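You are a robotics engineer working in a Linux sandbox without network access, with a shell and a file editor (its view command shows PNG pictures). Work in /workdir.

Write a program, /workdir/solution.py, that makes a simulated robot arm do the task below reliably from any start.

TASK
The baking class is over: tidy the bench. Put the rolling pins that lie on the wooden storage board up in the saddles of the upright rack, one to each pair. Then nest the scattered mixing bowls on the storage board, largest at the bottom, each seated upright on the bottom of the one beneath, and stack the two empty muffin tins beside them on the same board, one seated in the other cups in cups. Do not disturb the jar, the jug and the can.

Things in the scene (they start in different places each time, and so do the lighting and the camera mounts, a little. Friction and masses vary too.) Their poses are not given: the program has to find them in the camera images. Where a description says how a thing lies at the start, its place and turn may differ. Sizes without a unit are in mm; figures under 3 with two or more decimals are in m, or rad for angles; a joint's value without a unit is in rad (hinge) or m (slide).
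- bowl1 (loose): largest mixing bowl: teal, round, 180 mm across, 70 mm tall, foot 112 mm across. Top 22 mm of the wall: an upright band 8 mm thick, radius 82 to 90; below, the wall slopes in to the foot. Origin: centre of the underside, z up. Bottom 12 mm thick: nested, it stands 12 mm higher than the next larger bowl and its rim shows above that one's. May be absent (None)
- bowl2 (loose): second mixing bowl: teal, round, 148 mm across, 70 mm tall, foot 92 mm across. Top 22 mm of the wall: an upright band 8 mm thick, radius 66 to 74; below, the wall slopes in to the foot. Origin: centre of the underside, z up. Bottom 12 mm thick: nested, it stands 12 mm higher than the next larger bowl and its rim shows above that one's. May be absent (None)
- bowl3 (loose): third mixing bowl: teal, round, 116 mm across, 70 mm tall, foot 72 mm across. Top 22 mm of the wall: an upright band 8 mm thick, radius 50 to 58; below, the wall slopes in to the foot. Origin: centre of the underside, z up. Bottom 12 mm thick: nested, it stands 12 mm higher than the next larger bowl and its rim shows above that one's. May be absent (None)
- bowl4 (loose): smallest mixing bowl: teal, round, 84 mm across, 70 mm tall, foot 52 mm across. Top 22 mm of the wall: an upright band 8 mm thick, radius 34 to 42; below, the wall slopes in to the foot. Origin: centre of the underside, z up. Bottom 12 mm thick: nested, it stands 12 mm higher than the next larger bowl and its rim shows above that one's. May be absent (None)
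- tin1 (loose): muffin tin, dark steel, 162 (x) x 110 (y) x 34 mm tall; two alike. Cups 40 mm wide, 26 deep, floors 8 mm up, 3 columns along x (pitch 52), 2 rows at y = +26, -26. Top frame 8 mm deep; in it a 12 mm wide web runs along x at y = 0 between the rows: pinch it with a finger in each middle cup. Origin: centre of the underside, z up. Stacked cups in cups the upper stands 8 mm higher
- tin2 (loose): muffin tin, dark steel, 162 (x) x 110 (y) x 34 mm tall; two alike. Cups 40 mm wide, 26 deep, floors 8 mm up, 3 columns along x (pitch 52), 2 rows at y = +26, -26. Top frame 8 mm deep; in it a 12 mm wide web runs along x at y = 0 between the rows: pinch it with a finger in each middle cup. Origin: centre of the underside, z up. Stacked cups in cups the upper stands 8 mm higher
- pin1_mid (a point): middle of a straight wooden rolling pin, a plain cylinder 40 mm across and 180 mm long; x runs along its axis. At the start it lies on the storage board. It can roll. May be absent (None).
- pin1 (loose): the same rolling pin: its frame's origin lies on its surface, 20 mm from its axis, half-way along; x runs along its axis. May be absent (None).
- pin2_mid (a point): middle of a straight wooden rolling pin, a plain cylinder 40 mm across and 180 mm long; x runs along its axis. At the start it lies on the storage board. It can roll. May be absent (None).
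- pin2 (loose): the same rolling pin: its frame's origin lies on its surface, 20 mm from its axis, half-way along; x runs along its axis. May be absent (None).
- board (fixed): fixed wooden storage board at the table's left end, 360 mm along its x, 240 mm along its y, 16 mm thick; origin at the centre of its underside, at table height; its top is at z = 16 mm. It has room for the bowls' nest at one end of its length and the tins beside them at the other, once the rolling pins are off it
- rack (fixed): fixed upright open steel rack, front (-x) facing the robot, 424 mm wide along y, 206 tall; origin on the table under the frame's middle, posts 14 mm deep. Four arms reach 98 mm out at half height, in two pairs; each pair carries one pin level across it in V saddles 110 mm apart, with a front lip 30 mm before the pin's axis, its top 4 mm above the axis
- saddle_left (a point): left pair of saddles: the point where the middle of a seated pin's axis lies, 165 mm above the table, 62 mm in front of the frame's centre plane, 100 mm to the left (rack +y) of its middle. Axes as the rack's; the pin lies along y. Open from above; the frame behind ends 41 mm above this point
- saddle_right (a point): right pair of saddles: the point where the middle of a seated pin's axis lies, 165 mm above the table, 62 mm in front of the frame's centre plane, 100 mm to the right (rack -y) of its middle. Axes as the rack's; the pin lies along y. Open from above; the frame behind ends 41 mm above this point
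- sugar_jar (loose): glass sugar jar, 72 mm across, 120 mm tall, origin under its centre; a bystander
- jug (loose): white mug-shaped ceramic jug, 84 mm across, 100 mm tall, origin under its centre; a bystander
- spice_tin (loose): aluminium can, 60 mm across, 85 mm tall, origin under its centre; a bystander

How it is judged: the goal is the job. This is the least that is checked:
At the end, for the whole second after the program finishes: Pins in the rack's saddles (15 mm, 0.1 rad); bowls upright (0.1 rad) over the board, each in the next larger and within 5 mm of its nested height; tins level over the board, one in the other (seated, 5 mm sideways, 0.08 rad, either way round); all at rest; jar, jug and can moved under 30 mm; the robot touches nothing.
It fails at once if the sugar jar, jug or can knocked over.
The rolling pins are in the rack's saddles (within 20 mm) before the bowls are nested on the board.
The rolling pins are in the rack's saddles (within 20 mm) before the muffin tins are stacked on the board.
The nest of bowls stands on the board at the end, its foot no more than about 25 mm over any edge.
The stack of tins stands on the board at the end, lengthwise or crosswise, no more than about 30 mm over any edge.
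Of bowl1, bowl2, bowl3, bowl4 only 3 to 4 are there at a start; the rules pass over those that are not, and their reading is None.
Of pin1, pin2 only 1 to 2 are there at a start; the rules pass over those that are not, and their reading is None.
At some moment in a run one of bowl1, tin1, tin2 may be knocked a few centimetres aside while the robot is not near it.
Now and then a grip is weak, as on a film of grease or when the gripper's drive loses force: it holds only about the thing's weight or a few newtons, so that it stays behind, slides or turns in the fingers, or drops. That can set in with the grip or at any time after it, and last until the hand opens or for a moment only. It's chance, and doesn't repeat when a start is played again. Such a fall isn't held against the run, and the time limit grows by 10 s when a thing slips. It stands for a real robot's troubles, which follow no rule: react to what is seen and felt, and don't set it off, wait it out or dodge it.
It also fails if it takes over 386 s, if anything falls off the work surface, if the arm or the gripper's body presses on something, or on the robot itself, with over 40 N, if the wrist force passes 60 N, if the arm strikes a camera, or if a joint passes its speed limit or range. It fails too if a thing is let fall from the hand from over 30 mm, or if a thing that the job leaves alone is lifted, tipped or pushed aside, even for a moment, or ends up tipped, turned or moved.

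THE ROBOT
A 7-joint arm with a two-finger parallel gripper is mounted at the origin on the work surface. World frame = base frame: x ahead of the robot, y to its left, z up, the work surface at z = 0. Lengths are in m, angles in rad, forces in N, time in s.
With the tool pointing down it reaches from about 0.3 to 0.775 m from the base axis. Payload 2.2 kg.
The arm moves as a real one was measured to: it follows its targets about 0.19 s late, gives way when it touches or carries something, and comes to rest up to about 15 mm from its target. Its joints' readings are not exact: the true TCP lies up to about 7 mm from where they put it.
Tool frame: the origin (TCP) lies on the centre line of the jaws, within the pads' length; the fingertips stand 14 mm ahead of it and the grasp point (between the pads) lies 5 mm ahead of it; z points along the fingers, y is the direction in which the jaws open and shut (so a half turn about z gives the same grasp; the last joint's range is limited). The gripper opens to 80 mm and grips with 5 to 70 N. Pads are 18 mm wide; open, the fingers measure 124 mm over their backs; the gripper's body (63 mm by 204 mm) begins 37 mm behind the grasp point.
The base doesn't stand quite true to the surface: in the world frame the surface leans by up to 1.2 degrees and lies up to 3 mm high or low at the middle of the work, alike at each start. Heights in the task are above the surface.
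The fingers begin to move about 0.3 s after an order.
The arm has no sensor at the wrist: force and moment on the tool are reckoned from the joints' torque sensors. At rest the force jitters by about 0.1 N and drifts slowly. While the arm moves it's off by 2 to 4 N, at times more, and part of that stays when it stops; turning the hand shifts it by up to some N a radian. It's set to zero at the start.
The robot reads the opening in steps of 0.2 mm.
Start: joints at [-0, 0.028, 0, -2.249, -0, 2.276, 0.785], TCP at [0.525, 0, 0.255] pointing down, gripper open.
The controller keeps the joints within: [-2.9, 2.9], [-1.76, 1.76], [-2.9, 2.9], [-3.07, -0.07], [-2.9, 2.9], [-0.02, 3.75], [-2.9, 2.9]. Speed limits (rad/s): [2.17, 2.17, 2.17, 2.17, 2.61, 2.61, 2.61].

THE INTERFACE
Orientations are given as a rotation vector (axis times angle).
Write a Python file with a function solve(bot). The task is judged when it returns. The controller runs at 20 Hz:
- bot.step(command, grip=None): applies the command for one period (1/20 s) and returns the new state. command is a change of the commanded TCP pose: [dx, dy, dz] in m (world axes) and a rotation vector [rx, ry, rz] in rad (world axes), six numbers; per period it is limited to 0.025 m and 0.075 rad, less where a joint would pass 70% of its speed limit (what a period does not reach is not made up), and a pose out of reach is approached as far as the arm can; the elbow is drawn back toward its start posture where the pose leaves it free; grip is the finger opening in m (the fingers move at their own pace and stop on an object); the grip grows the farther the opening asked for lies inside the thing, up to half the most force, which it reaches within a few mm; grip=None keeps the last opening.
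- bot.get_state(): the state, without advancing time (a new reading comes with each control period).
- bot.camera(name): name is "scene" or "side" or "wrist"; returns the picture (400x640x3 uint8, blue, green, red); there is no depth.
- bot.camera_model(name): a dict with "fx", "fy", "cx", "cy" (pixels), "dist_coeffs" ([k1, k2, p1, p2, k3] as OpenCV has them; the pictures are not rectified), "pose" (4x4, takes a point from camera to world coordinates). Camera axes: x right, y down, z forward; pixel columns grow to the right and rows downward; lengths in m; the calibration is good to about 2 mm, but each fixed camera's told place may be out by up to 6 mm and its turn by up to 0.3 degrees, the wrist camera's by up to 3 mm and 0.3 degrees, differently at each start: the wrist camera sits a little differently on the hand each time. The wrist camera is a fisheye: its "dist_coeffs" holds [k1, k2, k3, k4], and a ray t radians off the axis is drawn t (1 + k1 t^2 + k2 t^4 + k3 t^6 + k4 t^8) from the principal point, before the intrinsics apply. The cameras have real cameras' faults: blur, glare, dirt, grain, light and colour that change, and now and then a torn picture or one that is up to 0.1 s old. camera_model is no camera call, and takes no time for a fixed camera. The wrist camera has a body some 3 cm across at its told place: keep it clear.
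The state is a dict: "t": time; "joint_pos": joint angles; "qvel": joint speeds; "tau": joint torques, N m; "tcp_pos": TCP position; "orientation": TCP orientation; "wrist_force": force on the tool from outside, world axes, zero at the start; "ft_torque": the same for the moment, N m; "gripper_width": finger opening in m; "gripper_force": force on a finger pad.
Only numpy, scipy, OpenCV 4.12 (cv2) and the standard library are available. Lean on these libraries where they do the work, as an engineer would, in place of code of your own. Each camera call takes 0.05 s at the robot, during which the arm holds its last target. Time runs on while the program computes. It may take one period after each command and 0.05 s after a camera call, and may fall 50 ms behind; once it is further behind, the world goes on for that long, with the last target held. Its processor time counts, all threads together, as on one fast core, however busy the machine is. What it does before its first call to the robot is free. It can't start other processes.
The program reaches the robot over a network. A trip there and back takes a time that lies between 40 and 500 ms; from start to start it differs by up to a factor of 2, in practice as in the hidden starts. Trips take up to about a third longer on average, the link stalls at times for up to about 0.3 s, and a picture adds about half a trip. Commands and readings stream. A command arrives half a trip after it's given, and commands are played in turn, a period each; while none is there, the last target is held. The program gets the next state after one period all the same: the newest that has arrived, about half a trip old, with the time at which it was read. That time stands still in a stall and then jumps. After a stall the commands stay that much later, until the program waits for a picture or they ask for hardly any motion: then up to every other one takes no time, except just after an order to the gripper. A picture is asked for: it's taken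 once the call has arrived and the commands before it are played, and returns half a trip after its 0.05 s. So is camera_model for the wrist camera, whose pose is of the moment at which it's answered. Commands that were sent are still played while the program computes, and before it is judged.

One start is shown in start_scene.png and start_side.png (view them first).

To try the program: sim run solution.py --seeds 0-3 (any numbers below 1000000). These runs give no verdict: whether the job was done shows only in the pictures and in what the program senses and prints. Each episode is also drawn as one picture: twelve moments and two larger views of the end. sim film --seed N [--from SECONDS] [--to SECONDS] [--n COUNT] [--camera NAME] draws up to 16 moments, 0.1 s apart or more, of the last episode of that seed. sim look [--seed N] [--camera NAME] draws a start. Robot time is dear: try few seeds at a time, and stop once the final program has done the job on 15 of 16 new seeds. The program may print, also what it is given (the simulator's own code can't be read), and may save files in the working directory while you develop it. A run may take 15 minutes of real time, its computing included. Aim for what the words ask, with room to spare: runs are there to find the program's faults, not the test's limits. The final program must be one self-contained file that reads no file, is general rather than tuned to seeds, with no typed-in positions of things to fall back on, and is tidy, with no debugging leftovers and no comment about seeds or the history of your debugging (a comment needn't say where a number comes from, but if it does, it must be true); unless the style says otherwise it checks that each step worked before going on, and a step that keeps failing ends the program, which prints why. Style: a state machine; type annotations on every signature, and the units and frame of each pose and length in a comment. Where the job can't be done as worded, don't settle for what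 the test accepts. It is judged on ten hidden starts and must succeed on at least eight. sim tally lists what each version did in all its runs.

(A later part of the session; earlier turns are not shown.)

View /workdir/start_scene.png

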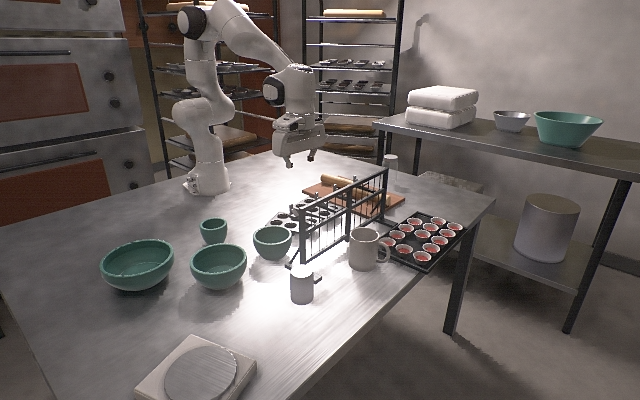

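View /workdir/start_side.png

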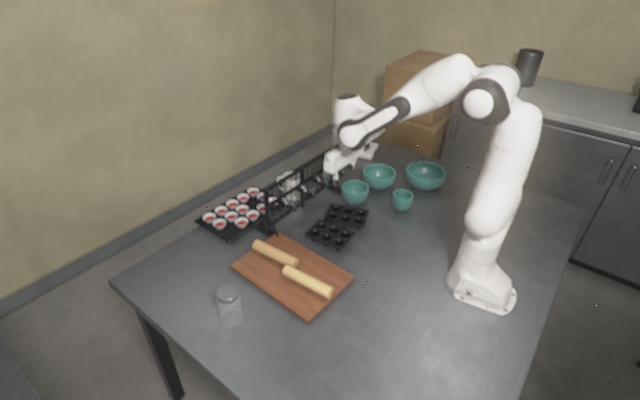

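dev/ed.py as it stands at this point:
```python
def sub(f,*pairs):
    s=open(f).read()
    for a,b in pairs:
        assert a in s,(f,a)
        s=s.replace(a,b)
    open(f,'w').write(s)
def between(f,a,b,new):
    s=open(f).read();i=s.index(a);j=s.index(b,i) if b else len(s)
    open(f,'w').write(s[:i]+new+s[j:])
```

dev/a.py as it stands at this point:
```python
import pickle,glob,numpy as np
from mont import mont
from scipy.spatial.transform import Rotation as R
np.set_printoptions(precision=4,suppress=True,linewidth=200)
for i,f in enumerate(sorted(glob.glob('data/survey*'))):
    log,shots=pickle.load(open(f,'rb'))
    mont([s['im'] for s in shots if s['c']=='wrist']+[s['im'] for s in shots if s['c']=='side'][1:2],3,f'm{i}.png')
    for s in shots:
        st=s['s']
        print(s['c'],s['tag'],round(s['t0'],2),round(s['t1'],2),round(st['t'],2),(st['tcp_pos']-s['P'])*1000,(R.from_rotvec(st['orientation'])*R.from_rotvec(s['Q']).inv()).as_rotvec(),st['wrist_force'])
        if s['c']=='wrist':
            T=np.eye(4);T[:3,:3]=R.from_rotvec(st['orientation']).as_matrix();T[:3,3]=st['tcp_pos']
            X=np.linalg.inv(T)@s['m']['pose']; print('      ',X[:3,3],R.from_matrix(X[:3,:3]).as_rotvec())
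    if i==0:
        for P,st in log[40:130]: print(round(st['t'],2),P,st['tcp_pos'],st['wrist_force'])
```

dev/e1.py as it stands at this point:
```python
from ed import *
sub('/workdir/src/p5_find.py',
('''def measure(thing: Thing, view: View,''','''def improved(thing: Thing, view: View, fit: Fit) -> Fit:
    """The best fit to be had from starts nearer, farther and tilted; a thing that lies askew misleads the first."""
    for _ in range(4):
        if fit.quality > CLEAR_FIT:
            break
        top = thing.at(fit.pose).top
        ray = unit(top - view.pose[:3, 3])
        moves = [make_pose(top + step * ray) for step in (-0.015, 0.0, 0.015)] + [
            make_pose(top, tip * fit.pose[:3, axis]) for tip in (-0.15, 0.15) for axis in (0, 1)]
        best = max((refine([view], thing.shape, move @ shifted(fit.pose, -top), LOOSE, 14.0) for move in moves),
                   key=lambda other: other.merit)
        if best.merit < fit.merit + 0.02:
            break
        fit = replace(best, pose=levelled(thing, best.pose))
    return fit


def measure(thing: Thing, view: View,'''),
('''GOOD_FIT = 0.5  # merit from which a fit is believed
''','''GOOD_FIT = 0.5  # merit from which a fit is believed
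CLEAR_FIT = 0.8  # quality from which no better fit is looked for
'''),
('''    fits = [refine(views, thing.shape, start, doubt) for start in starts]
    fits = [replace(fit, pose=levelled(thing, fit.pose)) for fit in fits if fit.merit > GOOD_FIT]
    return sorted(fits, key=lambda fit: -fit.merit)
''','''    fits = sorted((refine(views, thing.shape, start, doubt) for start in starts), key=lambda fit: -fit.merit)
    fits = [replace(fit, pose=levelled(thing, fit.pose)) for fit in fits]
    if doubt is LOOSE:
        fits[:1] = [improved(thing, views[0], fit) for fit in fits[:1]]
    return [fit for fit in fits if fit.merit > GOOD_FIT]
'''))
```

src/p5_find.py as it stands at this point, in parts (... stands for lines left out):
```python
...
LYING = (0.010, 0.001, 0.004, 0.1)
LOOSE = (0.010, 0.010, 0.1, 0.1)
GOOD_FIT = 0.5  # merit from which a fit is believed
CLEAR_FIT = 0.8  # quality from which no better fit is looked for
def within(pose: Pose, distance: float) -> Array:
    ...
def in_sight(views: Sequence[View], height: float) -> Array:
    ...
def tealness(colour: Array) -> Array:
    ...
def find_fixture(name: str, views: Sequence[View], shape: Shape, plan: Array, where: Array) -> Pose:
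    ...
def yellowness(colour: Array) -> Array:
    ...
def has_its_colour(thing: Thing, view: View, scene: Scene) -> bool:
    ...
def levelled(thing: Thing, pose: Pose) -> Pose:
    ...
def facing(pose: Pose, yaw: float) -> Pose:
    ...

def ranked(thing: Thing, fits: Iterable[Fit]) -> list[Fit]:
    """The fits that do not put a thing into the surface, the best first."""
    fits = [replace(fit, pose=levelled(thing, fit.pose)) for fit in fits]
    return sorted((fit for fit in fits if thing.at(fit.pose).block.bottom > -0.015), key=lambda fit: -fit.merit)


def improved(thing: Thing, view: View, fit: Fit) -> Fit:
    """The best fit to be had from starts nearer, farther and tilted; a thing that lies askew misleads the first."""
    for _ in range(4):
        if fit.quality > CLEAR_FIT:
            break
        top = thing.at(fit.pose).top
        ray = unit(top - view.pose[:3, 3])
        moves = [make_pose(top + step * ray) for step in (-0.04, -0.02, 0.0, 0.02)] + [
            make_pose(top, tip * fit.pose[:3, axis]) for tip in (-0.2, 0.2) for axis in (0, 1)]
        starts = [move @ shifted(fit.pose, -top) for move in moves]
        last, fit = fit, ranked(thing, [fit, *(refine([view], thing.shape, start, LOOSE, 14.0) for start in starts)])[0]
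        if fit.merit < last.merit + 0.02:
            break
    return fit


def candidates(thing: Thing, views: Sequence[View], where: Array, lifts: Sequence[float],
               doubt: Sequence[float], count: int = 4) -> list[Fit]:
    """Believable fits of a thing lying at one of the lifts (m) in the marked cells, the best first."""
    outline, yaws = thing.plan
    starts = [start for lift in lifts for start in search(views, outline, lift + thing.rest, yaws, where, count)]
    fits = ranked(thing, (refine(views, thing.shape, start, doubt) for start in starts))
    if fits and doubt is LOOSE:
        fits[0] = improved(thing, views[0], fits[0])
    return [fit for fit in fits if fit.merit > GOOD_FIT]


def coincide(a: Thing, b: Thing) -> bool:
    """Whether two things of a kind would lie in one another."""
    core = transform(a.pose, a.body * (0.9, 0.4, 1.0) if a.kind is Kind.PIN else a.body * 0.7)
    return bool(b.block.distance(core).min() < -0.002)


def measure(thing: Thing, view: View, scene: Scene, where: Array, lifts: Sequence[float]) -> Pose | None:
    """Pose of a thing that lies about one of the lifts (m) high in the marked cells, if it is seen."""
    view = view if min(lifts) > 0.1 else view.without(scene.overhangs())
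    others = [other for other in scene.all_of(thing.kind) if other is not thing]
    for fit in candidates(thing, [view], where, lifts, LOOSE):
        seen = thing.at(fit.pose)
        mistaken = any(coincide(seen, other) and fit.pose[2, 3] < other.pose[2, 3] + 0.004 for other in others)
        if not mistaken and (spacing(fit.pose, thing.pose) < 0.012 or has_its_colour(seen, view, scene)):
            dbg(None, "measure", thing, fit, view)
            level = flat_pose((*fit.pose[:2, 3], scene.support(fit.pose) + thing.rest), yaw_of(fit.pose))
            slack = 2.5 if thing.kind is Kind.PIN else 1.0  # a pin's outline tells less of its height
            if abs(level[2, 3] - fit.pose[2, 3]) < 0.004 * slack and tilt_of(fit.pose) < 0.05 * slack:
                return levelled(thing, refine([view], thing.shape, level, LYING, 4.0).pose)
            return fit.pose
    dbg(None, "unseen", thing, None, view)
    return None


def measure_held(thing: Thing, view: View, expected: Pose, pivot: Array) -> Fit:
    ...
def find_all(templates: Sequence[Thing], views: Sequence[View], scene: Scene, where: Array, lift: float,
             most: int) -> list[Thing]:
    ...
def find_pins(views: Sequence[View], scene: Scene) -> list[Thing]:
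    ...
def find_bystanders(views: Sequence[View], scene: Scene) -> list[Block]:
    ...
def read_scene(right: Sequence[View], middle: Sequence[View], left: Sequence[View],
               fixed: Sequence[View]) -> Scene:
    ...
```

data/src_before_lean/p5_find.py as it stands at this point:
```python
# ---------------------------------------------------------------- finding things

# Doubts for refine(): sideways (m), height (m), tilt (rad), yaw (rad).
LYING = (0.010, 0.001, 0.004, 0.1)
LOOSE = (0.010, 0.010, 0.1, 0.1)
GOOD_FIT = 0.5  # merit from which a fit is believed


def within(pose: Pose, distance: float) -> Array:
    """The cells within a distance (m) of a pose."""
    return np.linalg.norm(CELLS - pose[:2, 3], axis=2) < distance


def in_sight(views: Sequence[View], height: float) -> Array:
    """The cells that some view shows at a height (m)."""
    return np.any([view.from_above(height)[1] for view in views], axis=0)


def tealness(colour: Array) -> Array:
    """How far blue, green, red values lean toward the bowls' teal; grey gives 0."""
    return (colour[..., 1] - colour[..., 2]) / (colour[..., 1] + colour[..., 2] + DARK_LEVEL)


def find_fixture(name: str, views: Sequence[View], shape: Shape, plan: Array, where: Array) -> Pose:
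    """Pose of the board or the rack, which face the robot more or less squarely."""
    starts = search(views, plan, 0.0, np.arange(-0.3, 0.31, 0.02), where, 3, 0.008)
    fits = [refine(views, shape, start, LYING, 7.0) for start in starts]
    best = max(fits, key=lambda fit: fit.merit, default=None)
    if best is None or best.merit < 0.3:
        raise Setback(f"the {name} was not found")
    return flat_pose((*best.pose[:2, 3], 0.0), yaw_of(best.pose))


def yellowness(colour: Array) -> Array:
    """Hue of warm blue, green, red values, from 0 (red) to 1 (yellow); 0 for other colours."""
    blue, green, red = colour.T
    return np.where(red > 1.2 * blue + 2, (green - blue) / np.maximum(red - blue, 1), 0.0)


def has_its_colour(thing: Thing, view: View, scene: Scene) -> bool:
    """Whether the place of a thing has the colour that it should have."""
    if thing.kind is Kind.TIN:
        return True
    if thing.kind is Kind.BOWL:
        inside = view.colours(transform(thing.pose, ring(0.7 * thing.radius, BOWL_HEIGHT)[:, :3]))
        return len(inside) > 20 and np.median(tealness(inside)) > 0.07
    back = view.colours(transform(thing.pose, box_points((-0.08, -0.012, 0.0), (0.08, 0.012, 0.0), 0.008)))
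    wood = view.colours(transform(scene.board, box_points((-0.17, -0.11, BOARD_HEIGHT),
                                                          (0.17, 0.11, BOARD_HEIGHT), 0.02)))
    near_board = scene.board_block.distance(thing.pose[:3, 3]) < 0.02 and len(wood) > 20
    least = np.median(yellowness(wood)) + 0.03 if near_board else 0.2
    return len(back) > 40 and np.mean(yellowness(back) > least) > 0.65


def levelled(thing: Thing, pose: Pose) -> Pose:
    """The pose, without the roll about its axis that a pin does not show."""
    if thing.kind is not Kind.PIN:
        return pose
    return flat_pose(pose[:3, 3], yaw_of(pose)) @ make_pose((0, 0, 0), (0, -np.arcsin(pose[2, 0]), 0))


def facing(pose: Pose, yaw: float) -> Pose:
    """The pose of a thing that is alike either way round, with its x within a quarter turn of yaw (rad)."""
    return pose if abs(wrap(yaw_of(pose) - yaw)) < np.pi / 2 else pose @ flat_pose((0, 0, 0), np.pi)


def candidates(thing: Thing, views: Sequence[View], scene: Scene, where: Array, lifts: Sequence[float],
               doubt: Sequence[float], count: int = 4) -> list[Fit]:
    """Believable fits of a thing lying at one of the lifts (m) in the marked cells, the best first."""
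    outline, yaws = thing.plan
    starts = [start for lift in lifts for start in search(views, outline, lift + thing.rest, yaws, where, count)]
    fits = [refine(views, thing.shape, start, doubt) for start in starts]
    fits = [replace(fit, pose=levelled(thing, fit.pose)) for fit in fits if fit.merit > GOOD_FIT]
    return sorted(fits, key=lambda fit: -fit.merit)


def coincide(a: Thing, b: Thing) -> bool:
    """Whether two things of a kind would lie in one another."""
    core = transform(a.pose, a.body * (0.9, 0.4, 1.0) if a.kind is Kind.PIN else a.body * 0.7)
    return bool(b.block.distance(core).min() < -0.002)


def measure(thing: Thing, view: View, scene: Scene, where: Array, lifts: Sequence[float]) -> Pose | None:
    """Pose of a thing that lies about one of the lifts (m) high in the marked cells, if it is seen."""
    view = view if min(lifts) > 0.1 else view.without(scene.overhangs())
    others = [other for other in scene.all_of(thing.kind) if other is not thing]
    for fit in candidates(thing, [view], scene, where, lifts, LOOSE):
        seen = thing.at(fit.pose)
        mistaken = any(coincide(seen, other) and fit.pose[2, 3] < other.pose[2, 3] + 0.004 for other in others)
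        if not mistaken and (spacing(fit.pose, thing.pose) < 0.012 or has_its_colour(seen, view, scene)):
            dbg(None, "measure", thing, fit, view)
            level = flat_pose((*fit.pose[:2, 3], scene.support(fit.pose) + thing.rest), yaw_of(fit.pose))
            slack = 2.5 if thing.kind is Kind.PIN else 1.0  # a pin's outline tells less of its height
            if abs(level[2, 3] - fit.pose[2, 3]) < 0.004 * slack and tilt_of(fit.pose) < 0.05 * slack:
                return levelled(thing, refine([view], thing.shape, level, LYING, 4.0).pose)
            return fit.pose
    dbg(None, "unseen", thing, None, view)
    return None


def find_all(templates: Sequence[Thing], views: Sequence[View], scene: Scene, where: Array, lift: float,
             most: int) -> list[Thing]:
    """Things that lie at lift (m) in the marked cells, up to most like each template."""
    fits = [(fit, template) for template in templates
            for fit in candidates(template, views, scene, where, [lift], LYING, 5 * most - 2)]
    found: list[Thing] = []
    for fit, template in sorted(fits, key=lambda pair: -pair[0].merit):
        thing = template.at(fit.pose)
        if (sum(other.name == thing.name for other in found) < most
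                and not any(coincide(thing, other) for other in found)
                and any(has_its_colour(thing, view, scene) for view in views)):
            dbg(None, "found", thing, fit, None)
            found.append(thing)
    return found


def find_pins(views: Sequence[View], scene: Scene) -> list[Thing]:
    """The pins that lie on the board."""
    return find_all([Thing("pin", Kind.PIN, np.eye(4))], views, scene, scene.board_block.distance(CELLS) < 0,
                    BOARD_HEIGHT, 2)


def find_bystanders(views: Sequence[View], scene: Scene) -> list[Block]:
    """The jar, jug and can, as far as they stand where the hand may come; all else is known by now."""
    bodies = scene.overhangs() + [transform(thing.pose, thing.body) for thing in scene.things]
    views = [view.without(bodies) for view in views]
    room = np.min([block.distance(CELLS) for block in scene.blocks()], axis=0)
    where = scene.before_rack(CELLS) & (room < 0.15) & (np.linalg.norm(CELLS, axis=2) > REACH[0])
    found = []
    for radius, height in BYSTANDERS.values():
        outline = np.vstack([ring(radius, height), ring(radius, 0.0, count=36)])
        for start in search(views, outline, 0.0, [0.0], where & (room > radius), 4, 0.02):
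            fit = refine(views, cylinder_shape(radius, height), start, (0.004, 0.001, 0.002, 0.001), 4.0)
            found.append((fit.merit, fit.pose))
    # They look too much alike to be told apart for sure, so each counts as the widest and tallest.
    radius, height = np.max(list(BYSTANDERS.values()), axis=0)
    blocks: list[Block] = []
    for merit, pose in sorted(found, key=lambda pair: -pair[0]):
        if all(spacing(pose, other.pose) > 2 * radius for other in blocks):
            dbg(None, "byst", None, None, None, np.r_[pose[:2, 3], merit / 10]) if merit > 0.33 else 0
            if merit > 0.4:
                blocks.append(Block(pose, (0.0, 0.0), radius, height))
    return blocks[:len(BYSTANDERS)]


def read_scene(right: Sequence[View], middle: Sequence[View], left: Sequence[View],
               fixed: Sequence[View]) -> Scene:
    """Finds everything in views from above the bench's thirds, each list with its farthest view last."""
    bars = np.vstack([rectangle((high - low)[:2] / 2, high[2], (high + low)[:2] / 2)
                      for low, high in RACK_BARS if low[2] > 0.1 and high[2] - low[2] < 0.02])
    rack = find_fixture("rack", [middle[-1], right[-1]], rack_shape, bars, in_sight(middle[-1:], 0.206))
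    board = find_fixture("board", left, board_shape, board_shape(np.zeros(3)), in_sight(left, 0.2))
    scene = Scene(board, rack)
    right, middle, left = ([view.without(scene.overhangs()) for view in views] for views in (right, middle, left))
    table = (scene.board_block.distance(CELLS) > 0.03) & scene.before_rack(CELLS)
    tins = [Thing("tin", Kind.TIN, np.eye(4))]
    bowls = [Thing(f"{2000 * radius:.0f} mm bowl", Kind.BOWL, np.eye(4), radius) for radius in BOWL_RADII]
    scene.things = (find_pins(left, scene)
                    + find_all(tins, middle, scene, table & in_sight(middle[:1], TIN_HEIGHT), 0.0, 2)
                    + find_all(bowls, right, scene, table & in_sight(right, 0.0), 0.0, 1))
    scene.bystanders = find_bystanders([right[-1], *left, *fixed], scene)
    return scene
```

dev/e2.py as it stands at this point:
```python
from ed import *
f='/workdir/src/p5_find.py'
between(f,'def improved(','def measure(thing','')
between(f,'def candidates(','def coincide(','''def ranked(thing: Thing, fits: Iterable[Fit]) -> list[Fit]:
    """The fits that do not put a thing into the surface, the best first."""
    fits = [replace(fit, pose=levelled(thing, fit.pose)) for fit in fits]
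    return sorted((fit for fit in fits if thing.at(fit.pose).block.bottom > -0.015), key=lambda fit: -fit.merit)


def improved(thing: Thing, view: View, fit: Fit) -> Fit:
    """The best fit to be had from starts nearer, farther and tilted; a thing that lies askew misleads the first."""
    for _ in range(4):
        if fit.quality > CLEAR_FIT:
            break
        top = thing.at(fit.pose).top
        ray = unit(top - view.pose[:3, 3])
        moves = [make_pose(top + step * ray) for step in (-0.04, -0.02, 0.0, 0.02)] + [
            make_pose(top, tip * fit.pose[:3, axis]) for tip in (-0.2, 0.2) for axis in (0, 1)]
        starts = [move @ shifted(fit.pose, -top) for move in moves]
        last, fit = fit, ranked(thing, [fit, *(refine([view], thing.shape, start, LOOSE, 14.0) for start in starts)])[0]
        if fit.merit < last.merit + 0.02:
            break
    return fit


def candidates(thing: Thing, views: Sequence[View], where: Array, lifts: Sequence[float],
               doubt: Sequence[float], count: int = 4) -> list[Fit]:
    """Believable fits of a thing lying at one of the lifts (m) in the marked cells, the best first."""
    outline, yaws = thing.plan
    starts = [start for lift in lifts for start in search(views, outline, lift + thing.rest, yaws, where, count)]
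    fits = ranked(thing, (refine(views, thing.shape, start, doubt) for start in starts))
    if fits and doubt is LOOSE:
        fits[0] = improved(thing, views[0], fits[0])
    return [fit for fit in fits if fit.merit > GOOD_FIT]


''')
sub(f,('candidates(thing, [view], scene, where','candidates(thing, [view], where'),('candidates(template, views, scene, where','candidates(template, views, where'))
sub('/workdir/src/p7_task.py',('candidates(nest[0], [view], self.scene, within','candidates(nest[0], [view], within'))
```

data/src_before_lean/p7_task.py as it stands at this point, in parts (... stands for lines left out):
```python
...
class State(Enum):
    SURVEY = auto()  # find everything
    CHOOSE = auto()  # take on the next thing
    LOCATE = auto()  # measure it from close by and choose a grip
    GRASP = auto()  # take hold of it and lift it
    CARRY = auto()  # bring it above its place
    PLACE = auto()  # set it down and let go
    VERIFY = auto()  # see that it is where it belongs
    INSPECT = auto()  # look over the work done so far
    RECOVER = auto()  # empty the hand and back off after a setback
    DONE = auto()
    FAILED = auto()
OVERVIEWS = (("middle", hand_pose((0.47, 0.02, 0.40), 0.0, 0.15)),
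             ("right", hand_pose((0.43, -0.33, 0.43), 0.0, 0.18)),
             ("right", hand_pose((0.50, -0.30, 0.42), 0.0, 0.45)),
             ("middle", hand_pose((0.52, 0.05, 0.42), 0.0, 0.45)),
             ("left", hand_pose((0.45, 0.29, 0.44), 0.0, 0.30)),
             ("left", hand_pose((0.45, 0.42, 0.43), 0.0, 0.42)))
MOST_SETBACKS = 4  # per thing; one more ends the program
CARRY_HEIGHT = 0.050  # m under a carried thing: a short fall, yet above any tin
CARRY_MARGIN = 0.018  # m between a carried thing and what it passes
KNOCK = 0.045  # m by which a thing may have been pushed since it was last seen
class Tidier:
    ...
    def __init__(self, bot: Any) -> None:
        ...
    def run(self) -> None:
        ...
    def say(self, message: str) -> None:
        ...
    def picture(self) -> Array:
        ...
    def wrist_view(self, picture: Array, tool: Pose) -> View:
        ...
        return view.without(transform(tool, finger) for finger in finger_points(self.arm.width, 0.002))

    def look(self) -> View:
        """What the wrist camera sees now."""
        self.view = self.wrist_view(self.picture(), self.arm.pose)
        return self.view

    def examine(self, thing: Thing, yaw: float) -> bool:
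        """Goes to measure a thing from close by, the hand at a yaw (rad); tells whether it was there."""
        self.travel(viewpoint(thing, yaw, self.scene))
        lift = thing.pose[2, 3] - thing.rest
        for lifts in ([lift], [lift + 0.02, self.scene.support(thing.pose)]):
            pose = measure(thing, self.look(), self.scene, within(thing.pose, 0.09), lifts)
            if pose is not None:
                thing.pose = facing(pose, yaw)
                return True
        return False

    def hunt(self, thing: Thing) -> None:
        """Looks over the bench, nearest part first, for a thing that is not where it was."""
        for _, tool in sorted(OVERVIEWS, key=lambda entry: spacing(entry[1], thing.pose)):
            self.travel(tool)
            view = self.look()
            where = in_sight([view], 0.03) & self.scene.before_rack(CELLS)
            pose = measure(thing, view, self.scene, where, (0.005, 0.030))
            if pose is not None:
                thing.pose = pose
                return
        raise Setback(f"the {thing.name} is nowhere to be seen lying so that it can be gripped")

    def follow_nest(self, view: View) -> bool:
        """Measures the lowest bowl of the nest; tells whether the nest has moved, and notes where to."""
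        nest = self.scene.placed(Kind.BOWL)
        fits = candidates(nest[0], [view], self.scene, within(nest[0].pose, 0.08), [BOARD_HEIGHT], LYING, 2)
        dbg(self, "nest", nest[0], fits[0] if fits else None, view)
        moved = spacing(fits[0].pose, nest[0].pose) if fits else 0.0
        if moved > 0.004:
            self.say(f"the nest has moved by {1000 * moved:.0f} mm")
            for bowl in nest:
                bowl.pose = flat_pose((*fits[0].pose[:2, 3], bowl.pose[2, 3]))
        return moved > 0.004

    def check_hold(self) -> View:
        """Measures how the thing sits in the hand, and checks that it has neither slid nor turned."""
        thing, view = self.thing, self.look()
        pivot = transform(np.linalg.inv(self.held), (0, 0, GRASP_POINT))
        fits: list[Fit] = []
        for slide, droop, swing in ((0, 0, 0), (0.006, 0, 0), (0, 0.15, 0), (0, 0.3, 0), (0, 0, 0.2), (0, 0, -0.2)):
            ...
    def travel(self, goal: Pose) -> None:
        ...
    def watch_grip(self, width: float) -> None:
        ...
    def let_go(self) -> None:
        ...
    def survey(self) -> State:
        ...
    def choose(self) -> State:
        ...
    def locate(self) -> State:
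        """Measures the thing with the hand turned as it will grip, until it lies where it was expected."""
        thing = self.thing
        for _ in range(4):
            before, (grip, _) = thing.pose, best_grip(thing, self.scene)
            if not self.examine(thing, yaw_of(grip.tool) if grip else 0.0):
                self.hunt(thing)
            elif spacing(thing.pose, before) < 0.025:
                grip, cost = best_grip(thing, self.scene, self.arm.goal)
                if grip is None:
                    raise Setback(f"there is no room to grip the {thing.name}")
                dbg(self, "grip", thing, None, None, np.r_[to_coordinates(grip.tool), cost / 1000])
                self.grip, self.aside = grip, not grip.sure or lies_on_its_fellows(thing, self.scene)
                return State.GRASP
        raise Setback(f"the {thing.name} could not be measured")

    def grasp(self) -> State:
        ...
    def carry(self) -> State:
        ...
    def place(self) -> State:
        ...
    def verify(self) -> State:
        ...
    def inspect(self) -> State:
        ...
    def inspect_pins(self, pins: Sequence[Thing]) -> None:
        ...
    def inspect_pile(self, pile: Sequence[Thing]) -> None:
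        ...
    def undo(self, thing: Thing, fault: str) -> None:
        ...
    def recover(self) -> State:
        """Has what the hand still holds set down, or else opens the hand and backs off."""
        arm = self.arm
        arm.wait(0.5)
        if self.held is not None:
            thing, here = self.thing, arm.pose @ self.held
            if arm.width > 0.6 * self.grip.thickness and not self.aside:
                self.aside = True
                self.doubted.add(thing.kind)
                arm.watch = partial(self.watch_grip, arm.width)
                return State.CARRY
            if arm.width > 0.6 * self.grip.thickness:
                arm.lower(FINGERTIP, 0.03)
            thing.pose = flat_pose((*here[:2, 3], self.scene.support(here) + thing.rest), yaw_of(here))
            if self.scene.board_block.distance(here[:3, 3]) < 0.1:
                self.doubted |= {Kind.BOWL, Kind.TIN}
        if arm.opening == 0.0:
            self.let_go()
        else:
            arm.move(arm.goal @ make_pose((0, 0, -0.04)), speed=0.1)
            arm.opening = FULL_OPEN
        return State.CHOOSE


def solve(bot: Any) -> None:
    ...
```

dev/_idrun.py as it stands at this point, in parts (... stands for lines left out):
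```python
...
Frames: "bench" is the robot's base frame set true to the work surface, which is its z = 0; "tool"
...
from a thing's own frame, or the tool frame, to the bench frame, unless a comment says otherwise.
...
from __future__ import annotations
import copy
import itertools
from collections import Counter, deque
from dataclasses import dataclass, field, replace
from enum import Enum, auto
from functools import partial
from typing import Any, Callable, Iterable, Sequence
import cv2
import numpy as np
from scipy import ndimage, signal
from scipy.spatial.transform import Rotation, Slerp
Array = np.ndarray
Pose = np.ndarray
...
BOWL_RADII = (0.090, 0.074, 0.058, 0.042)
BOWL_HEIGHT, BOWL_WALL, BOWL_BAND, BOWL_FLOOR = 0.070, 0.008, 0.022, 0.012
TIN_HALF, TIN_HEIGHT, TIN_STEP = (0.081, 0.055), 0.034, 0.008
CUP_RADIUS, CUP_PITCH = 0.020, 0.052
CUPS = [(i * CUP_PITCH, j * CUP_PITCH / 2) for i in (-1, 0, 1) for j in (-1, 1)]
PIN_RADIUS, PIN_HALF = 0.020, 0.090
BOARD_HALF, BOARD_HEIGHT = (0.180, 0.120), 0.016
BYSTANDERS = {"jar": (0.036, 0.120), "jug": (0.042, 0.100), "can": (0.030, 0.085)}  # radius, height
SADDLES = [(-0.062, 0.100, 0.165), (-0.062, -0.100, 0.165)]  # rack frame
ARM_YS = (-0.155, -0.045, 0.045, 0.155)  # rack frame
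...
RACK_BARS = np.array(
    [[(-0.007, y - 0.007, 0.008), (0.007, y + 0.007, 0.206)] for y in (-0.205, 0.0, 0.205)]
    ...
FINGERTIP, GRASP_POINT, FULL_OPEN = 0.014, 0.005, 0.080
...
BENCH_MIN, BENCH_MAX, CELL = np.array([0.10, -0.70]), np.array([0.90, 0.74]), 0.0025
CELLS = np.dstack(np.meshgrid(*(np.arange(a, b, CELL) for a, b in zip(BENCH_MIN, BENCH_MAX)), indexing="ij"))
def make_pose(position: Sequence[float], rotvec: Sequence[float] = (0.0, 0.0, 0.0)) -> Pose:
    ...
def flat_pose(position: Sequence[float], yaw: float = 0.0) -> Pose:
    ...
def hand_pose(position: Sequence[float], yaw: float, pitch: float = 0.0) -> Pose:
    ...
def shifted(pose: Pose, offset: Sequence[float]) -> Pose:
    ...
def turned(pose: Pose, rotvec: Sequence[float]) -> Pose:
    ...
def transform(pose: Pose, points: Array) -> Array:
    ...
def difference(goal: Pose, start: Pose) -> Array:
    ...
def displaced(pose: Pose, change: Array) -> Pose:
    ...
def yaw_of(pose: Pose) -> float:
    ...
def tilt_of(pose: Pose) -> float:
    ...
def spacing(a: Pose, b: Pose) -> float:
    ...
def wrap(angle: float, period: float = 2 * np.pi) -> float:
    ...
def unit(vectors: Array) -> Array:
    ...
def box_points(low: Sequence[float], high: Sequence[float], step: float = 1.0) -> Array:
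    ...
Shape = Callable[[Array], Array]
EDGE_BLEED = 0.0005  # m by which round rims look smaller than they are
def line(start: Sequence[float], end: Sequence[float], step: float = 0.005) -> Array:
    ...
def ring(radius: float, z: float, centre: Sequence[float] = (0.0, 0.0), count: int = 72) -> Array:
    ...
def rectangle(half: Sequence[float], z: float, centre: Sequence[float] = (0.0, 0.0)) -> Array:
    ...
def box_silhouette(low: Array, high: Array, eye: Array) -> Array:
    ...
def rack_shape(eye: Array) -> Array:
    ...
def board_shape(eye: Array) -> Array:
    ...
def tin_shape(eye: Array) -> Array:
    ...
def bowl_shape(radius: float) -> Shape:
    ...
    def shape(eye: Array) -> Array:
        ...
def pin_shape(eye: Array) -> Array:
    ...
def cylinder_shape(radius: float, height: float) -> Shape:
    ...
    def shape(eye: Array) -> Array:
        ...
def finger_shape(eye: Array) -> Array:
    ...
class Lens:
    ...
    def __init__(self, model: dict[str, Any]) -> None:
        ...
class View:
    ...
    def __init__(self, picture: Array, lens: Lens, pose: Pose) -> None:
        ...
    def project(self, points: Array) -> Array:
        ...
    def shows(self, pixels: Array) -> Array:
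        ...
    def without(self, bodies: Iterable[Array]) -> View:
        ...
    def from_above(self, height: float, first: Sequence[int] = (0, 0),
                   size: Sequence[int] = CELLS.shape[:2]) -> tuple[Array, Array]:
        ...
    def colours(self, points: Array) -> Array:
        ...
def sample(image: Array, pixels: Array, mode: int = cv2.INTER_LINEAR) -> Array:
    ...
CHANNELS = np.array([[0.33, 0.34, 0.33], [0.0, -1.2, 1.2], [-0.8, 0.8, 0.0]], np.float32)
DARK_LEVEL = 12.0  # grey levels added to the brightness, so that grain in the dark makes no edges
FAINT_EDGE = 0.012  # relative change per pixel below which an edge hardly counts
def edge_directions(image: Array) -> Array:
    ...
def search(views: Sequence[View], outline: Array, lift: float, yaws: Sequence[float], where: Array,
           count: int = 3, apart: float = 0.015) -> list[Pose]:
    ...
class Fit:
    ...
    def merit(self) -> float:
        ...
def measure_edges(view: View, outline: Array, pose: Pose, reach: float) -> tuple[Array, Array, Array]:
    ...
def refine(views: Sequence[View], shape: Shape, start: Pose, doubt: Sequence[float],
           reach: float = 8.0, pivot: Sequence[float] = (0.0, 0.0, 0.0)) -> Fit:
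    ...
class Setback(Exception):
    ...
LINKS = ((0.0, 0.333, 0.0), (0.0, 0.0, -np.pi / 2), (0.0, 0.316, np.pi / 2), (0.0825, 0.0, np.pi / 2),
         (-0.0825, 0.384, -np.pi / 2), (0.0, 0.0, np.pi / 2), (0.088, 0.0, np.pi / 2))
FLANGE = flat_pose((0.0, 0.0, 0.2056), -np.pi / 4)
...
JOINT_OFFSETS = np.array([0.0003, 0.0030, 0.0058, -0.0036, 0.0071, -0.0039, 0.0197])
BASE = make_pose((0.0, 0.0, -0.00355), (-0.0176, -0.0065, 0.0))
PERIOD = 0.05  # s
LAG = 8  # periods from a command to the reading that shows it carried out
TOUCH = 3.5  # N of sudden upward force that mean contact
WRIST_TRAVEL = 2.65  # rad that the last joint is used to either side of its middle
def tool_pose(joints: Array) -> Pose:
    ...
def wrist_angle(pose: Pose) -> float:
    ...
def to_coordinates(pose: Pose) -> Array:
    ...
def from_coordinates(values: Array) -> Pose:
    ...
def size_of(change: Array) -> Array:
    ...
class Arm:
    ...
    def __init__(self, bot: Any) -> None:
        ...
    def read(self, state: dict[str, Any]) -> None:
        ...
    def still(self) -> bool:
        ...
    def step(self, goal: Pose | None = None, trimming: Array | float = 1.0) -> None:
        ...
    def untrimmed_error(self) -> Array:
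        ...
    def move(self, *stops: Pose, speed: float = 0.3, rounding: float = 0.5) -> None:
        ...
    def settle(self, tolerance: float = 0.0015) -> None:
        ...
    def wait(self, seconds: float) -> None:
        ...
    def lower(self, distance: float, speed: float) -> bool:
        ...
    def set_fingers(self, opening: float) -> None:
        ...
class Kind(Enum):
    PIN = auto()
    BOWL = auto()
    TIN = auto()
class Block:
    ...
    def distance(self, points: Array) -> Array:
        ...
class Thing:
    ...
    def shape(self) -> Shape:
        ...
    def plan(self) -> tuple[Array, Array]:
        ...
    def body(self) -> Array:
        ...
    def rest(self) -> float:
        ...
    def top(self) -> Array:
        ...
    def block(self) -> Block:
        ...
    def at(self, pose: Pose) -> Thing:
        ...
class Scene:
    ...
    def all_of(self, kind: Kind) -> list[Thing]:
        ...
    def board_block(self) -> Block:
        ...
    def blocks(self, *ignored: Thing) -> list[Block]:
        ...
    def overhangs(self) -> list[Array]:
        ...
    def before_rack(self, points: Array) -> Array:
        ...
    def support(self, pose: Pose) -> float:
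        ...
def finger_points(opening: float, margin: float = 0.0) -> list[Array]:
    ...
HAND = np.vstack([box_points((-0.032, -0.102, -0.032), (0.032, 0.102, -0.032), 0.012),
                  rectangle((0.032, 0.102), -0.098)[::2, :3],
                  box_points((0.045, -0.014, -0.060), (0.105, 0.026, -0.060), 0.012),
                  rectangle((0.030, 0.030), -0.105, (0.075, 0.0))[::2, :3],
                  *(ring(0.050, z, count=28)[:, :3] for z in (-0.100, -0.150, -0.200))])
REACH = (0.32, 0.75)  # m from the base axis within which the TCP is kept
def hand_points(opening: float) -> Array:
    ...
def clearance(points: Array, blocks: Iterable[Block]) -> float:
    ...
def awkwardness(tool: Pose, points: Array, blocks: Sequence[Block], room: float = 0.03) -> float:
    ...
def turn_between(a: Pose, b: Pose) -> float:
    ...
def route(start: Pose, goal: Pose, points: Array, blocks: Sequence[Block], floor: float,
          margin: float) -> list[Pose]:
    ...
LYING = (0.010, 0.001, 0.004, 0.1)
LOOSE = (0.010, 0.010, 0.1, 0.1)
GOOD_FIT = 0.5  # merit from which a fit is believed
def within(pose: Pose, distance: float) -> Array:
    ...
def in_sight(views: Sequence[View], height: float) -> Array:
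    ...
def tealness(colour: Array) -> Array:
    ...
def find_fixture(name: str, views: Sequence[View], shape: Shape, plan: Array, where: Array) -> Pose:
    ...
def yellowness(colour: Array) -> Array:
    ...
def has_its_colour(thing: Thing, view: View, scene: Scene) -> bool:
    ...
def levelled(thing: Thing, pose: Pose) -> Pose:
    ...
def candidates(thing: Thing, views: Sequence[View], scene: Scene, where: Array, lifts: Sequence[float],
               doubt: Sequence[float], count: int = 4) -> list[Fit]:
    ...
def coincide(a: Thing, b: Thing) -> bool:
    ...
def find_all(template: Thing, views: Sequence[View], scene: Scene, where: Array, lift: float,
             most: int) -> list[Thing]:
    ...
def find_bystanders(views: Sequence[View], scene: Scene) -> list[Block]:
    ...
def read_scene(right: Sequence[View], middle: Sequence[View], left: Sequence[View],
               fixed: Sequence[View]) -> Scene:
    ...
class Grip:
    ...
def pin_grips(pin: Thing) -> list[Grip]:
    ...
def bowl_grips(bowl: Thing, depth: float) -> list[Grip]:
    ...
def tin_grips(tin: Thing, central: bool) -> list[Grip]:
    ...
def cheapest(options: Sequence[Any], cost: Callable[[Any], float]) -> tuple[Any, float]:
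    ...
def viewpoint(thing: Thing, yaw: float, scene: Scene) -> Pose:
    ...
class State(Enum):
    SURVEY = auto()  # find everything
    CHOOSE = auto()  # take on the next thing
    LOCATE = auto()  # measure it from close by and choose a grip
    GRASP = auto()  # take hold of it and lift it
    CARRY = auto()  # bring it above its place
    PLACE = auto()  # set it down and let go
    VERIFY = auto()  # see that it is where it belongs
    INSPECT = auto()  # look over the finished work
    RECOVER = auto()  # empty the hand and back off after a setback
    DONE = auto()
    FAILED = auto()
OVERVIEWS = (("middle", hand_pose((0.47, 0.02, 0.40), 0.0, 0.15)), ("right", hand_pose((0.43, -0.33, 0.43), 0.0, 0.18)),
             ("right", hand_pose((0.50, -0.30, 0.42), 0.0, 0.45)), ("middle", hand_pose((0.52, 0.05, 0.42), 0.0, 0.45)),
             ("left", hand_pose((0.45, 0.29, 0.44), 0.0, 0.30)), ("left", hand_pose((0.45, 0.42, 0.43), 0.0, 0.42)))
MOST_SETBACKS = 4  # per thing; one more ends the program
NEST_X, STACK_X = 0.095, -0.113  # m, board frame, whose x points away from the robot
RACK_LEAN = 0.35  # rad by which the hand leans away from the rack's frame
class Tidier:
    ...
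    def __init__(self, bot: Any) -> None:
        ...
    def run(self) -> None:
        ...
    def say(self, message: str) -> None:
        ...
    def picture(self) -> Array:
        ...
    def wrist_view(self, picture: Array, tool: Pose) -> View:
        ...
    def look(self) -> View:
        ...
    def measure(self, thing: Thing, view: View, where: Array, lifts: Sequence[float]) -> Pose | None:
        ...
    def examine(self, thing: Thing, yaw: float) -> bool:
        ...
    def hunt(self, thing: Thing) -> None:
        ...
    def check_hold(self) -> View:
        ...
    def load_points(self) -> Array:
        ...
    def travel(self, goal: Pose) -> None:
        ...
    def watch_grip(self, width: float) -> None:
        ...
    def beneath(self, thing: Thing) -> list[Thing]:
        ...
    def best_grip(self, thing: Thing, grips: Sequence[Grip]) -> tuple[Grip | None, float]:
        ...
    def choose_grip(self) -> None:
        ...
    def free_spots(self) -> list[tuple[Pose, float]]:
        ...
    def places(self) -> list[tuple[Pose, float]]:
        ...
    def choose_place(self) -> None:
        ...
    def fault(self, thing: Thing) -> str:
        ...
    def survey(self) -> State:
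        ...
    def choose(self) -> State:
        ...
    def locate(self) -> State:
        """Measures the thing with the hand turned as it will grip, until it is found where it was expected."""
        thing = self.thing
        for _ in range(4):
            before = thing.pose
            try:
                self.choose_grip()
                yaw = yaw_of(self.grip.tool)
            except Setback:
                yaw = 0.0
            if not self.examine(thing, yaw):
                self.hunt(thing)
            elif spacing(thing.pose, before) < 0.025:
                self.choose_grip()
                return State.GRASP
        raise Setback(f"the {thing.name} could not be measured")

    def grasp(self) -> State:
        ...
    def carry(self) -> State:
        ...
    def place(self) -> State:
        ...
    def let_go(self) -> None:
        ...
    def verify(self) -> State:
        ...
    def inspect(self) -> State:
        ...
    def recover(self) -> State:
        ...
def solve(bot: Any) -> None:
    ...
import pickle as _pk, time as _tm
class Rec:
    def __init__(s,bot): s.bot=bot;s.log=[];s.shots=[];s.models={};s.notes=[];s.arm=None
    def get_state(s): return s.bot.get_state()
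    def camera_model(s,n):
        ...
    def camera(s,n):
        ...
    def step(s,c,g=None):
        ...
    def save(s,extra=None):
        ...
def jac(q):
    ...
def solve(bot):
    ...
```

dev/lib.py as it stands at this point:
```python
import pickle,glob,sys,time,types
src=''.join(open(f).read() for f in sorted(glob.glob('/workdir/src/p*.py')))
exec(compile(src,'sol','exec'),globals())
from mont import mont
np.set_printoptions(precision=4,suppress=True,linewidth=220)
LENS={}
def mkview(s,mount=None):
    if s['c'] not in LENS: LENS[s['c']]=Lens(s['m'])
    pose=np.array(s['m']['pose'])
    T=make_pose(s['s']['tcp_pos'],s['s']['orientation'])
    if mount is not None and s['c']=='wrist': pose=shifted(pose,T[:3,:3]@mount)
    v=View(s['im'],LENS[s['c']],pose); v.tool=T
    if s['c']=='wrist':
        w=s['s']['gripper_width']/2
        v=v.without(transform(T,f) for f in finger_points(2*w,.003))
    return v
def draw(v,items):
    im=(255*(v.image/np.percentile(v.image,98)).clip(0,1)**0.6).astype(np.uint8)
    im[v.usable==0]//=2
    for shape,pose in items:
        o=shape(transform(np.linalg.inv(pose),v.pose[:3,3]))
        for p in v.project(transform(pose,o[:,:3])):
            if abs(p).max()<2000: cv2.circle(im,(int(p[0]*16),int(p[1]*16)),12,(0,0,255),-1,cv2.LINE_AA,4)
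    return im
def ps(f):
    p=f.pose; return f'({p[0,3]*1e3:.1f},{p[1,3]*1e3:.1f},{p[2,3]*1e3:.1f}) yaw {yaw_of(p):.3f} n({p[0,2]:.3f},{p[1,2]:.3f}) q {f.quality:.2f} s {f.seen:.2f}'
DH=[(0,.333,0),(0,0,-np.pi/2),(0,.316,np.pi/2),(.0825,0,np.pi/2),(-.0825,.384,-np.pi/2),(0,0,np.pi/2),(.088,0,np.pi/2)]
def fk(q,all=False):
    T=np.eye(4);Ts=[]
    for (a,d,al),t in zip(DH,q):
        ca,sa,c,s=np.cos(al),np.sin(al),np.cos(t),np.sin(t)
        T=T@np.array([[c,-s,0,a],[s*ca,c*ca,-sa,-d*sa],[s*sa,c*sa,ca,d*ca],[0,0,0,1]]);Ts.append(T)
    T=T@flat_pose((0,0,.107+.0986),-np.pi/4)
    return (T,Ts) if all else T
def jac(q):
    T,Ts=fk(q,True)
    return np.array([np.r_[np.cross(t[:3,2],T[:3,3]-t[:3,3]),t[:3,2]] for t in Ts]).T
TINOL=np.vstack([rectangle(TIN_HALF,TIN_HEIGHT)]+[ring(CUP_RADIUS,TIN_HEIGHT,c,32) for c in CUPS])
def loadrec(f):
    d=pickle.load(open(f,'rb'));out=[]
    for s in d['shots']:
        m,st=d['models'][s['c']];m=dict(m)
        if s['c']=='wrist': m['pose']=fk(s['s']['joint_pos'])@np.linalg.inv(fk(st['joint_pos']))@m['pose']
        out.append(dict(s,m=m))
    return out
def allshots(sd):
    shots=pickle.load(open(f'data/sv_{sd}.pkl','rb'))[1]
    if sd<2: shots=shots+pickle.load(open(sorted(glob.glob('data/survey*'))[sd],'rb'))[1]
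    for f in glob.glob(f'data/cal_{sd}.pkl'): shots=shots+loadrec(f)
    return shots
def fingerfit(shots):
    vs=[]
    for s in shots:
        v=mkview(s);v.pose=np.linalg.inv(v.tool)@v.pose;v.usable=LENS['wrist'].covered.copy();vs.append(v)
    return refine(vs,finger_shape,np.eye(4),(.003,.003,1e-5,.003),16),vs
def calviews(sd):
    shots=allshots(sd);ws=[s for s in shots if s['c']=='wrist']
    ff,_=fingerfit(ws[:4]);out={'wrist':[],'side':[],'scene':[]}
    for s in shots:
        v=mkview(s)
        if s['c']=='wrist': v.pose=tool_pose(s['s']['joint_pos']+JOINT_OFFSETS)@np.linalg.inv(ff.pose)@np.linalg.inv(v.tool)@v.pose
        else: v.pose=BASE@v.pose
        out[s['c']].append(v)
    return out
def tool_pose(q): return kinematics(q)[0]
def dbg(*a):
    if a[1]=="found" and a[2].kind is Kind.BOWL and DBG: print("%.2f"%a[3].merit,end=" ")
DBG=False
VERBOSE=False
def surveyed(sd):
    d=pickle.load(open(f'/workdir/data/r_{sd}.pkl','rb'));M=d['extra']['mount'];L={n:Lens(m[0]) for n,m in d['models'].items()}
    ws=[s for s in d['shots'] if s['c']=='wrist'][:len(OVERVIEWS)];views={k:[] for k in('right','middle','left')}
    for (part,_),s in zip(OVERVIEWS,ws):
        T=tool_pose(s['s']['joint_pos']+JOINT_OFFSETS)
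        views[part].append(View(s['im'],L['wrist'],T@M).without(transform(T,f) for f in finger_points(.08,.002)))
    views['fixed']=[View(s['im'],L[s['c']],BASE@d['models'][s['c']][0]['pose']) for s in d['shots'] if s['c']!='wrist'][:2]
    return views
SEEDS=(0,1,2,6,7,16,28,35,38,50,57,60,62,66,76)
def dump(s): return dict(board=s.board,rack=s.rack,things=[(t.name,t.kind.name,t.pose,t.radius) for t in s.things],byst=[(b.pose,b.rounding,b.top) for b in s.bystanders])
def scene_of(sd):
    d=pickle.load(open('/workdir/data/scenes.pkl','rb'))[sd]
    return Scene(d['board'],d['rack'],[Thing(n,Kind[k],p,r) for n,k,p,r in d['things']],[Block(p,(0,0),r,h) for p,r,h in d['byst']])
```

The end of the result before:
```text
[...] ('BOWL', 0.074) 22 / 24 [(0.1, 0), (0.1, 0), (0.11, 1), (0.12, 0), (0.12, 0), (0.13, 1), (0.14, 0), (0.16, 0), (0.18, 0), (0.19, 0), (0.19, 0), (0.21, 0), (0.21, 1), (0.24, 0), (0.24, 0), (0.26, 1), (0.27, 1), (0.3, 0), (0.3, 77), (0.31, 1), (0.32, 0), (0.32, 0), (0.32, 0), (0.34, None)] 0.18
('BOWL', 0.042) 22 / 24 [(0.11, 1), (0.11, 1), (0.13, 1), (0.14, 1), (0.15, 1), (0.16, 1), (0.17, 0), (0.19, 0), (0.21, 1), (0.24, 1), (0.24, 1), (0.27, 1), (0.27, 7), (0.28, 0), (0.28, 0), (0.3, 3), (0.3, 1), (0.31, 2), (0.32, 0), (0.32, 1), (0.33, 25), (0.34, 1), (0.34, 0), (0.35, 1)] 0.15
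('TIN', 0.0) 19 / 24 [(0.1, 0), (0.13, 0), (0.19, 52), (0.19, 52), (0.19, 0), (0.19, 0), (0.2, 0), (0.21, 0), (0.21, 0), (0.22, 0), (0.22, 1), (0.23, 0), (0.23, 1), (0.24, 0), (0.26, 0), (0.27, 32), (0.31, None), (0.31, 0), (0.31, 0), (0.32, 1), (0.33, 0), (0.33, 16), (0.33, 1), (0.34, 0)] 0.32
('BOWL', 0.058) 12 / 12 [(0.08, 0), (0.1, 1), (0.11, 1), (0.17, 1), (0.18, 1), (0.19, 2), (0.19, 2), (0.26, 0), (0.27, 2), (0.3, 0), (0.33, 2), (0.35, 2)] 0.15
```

```bash
cd /workdir && export OMP_NUM_THREADS=1 OPENBLAS_NUM_THREADS=1 && cat > dev/e3.py <<'E'
from ed import *
f='/workdir/src/p5_find.py'
between(f,'def improved(','def coincide(','''def candidates(thing: Thing, views: Sequence[View], where: Array, lifts: Sequence[float],
               doubt: Sequence[float], count: int = 4, least: float = GOOD_FIT) -> list[Fit]:
    """Fits, the best first, of a thing lying at one of the lifts (m) in the marked cells, from a least merit."""
    outline, yaws = thing.plan
    starts = [start for lift in lifts for start in search(views, outline, lift + thing.rest, yaws, where, count)]
    return [fit for fit in ranked(thing, (refine(views, thing.shape, start, doubt) for start in starts))
            if fit.merit > least]


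def fit_askew(thing: Thing, view: View, where: Array, lift: float) -> Fit | None:
    """Best fit of a thing that may lie tilted, up to some centimetres above a lift (m), in the marked cells."""
    fits = candidates(thing, [view], where, lift + np.array([0.0, 0.02, 0.04]), LOOSE, 2, 0.0)
    for _ in range(3):
        if not fits or fits[0].quality > CLEAR_FIT:
            break
        last, top = fits[0], thing.at(fits[0].pose).top
        moves = [make_pose(top + step * unit(view.pose[:3, 3] - top)) for step in (-0.015, 0.0, 0.015)] + [
            make_pose(top, tip * last.pose[:3, axis]) for tip in (-0.15, 0.15) for axis in (0, 1)]
        fits = ranked(thing, [last] + [refine([view], thing.shape, move @ shifted(last.pose, -top), LOOSE, 14.0)
                                       for move in moves])
        if fits[0].merit < last.merit + 0.02:
            break
    return fits[0] if fits else None


''')
sub(f,('''    for fit in candidates(thing, [view], where, lifts, LOOSE):
''','''    fits = candidates(thing, [view], where, lifts, LOOSE)
    if not fits or fits[0].quality < CLEAR_FIT:
        askew = fit_askew(thing, view, where, min(lifts))
        if askew and askew.merit > 0.05 + (fits[0].merit if fits else GOOD_FIT):
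            fits.insert(0, askew)
    for fit in fits:
'''))
E
cd dev && python3 e3.py && cd .. && python3 dev/t1.py
```

```text
('PIN', 0.0) 17 / 24 [(0.06, 5), (0.07, 0), (0.08, 0), (0.08, 0), (0.09, 3), (0.09, 0), (0.09, 7), (0.09, 1), (0.12, 0), (0.15, 1), (0.16, 1), (0.16, 56), (0.17, 2), (0.17, 1), (0.18, 3), (0.19, 3), (0.2, 0), (0.21, 8), (0.21, 8), (0.22, 61), (0.22, 65), (0.23, 2), (0.23, 8), (0.24, 1)] 0.3
('BOWL', 0.09) 19 / 24 [(0.09, 0), (0.09, 0), (0.09, 0), (0.1, 0), (0.1, 0), (0.11, 0), (0.16, 0), (0.17, 0), (0.2, 39), (0.23, 0), (0.23, 0), (0.25, 1), (0.25, 21), (0.26, 28), (0.26, 0), (0.27, 0), (0.27, 0), (0.27, 0), (0.28, 0), (0.29, 1), (0.29, 9), (0.32, 26), (0.33, 0), (0.34, 0)] 0.2
('BOWL', 0.074) 24 / 24 [(0.1, 0), (0.1, 0), (0.11, 1), (0.12, 0), (0.12, 0), (0.13, 1), (0.14, 0), (0.16, 0), (0.18, 0), (0.19, 1), (0.19, 0), (0.21, 0), (0.21, 1), (0.24, 0), (0.24, 2), (0.26, 1), (0.27, 1), (0.3, 0), (0.3, 1), (0.31, 0), (0.32, 1), (0.32, 0), (0.32, 1), (0.34, 1)] 0.16
('BOWL', 0.042) 24 / 24 [(0.11, 1), (0.11, 1), (0.13, 1), (0.14, 1), (0.15, 1), (0.16, 4), (0.17, 0), (0.19, 0), (0.21, 3), (0.24, 1), (0.24, 2), (0.27, 0), (0.27, 1), (0.28, 0), (0.28, 0), (0.3, 3), (0.3, 1), (0.31, 0), (0.32, 1), (0.32, 1), (0.33, 1), (0.34, 2), (0.34, 2), (0.35, 2)] 0.15
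('TIN', 0.0) 21 / 24 [(0.1, 0), (0.13, 0), (0.19, 0), (0.19, 1), (0.19, 0), (0.19, 0), (0.2, 0), (0.21, 0), (0.21, 0), (0.22, 0), (0.22, 1), (0.23, 0), (0.23, 1), (0.24, 0), (0.26, 0), (0.27, 0), (0.31, None), (0.31, 0), (0.31, 0), (0.32, 6), (0.33, 0), (0.33, 16), (0.33, 4), (0.34, 0)] 0.34
('BOWL', 0.058) 11 / 12 [(0.08, 0), (0.1, 1), (0.11, 1), (0.17, 1), (0.18, 3), (0.19, 2), (0.19, 2), (0.26, 1), (0.27, 2), (0.3, 0), (0.33, 32), (0.35, 2)] 0.12
```

```bash
cd /workdir && export OMP_NUM_THREADS=1 OPENBLAS_NUM_THREADS=1 && cat > dev/e4.py <<'E'
from ed import *
f='/workdir/src/p7_task.py'
between(f,'    def examine(','    def follow_nest(','''    def examine(self, thing: Thing, yaw: float) -> bool:
        """Goes to measure a thing from close by, the hand at a yaw (rad); tells whether it was there."""
        self.travel(viewpoint(thing, yaw, self.scene))
        lift = thing.pose[2, 3] - thing.rest
        for lifts in ([lift], [lift, self.scene.support(thing.pose)]):
            pose = measure(thing, self.look(), self.scene, within(thing.pose, 0.09), lifts)
            if pose is not None:
                thing.pose = facing(pose, yaw)
                return True
        return False

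    def hunt(self, thing: Thing) -> None:
        """Looks over the bench, nearest part first, for a thing that is not where it was."""
        scene, last_seen = self.scene, thing.pose
        zones = [(scene.before_rack(CELLS) & within(np.eye(4), REACH[1] + 0.06), 0.005)]  # cells and lift (m)
        if thing.kind is Kind.PIN:  # it may lie across the rack's arms
            arms = Block(scene.rack @ make_pose((-0.05, 0, 0)), (0.05, 0.2), 0.0, 0.0)
            zones.append((arms.distance(CELLS) < 0, SADDLES[0][2] - PIN_RADIUS - 0.01))
        for _, tool in sorted(OVERVIEWS, key=lambda entry: spacing(entry[1], last_seen)):
            self.travel(tool)
            view = self.look()
            for cells, lift in zones:
                pose = measure(thing, view, scene, cells & in_sight([view], lift + 0.03), [lift])
                if pose is not None:
                    thing.pose = pose
                    if self.examine(thing, self.grip_yaw(thing)):
                        return
                    thing.pose = last_seen
        raise Setback(f"the {thing.name} is nowhere to be seen lying so that it can be gripped")

    def grip_yaw(self, thing: Thing) -> float:
        """Yaw (rad) at which the hand is likely to grip a thing."""
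        grip, _ = best_grip(thing, self.scene)
        return yaw_of(grip.tool) if grip else 0.0

''')
sub(f,('''            before, (grip, _) = thing.pose, best_grip(thing, self.scene)
            if not self.examine(thing, yaw_of(grip.tool) if grip else 0.0):''','''            before = thing.pose
            if not self.examine(thing, self.grip_yaw(thing)):'''),
('''        if arm.width > 0.6 * self.grip.thickness:
''','''        if arm.width > 0.6 * self.grip.thickness and max(arm.squeezes) > 0.3:
'''))
E
cd dev && python3 e4.py && cd .. && cat > dev/t2.py <<'E'
from lib import *
dbg=lambda *a:None
n0=bad=0
for sd in (2,6,7,14,28,38,50,62,76,15):
    d=pickle.load(open(f'/workdir/data/r_{sd}.pkl','rb'));L=Lens(d['models']['wrist'][0]);sc=Scene(d['extra']['board'],d['extra']['rack']);sc.overhangs=lambda:[]
    for n in d['extra']['notes']:
        if n['tag'] not in('measure','unseen') or (sd==15 and n['t']>62): continue
        th=Thing('x',Kind[n['kind']],n['start'],n['radius'])
        v=View(d['shots'][n['shot']]['im'],L,n['cam']);v.usable=np.unpackbits(n['usable']).reshape(560,900)
        p=measure(th,v,sc,within(th.pose,.09),[th.pose[2,3]-th.rest]);n0+=1
        if n['pose'] is None:
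            if p is not None: print(sd,round(n['t']),n['kind'],'now seen',p[:3,3])
        elif p is None or np.linalg.norm(th.at(p).top-th.at(n['pose']).top)>.005: print(sd,round(n['t']),n['kind'],n['radius'],None if p is None else p[:3,3],n['pose'][:3,3])
print(n0)
E
python3 dev/t2.py
```

```text
2 44 PIN 0.0 [0.6517 0.1458 0.1674] [0.6513 0.1415 0.1708]
14 21 PIN 0.0 [0.5723 0.3546 0.0362] [0.5712 0.3541 0.045 ]
15 54 PIN 0.0 None [ 0.6519 -0.6362  0.1641]
15 61 PIN now seen [ 0.6501 -0.6354  0.1632]
211
```

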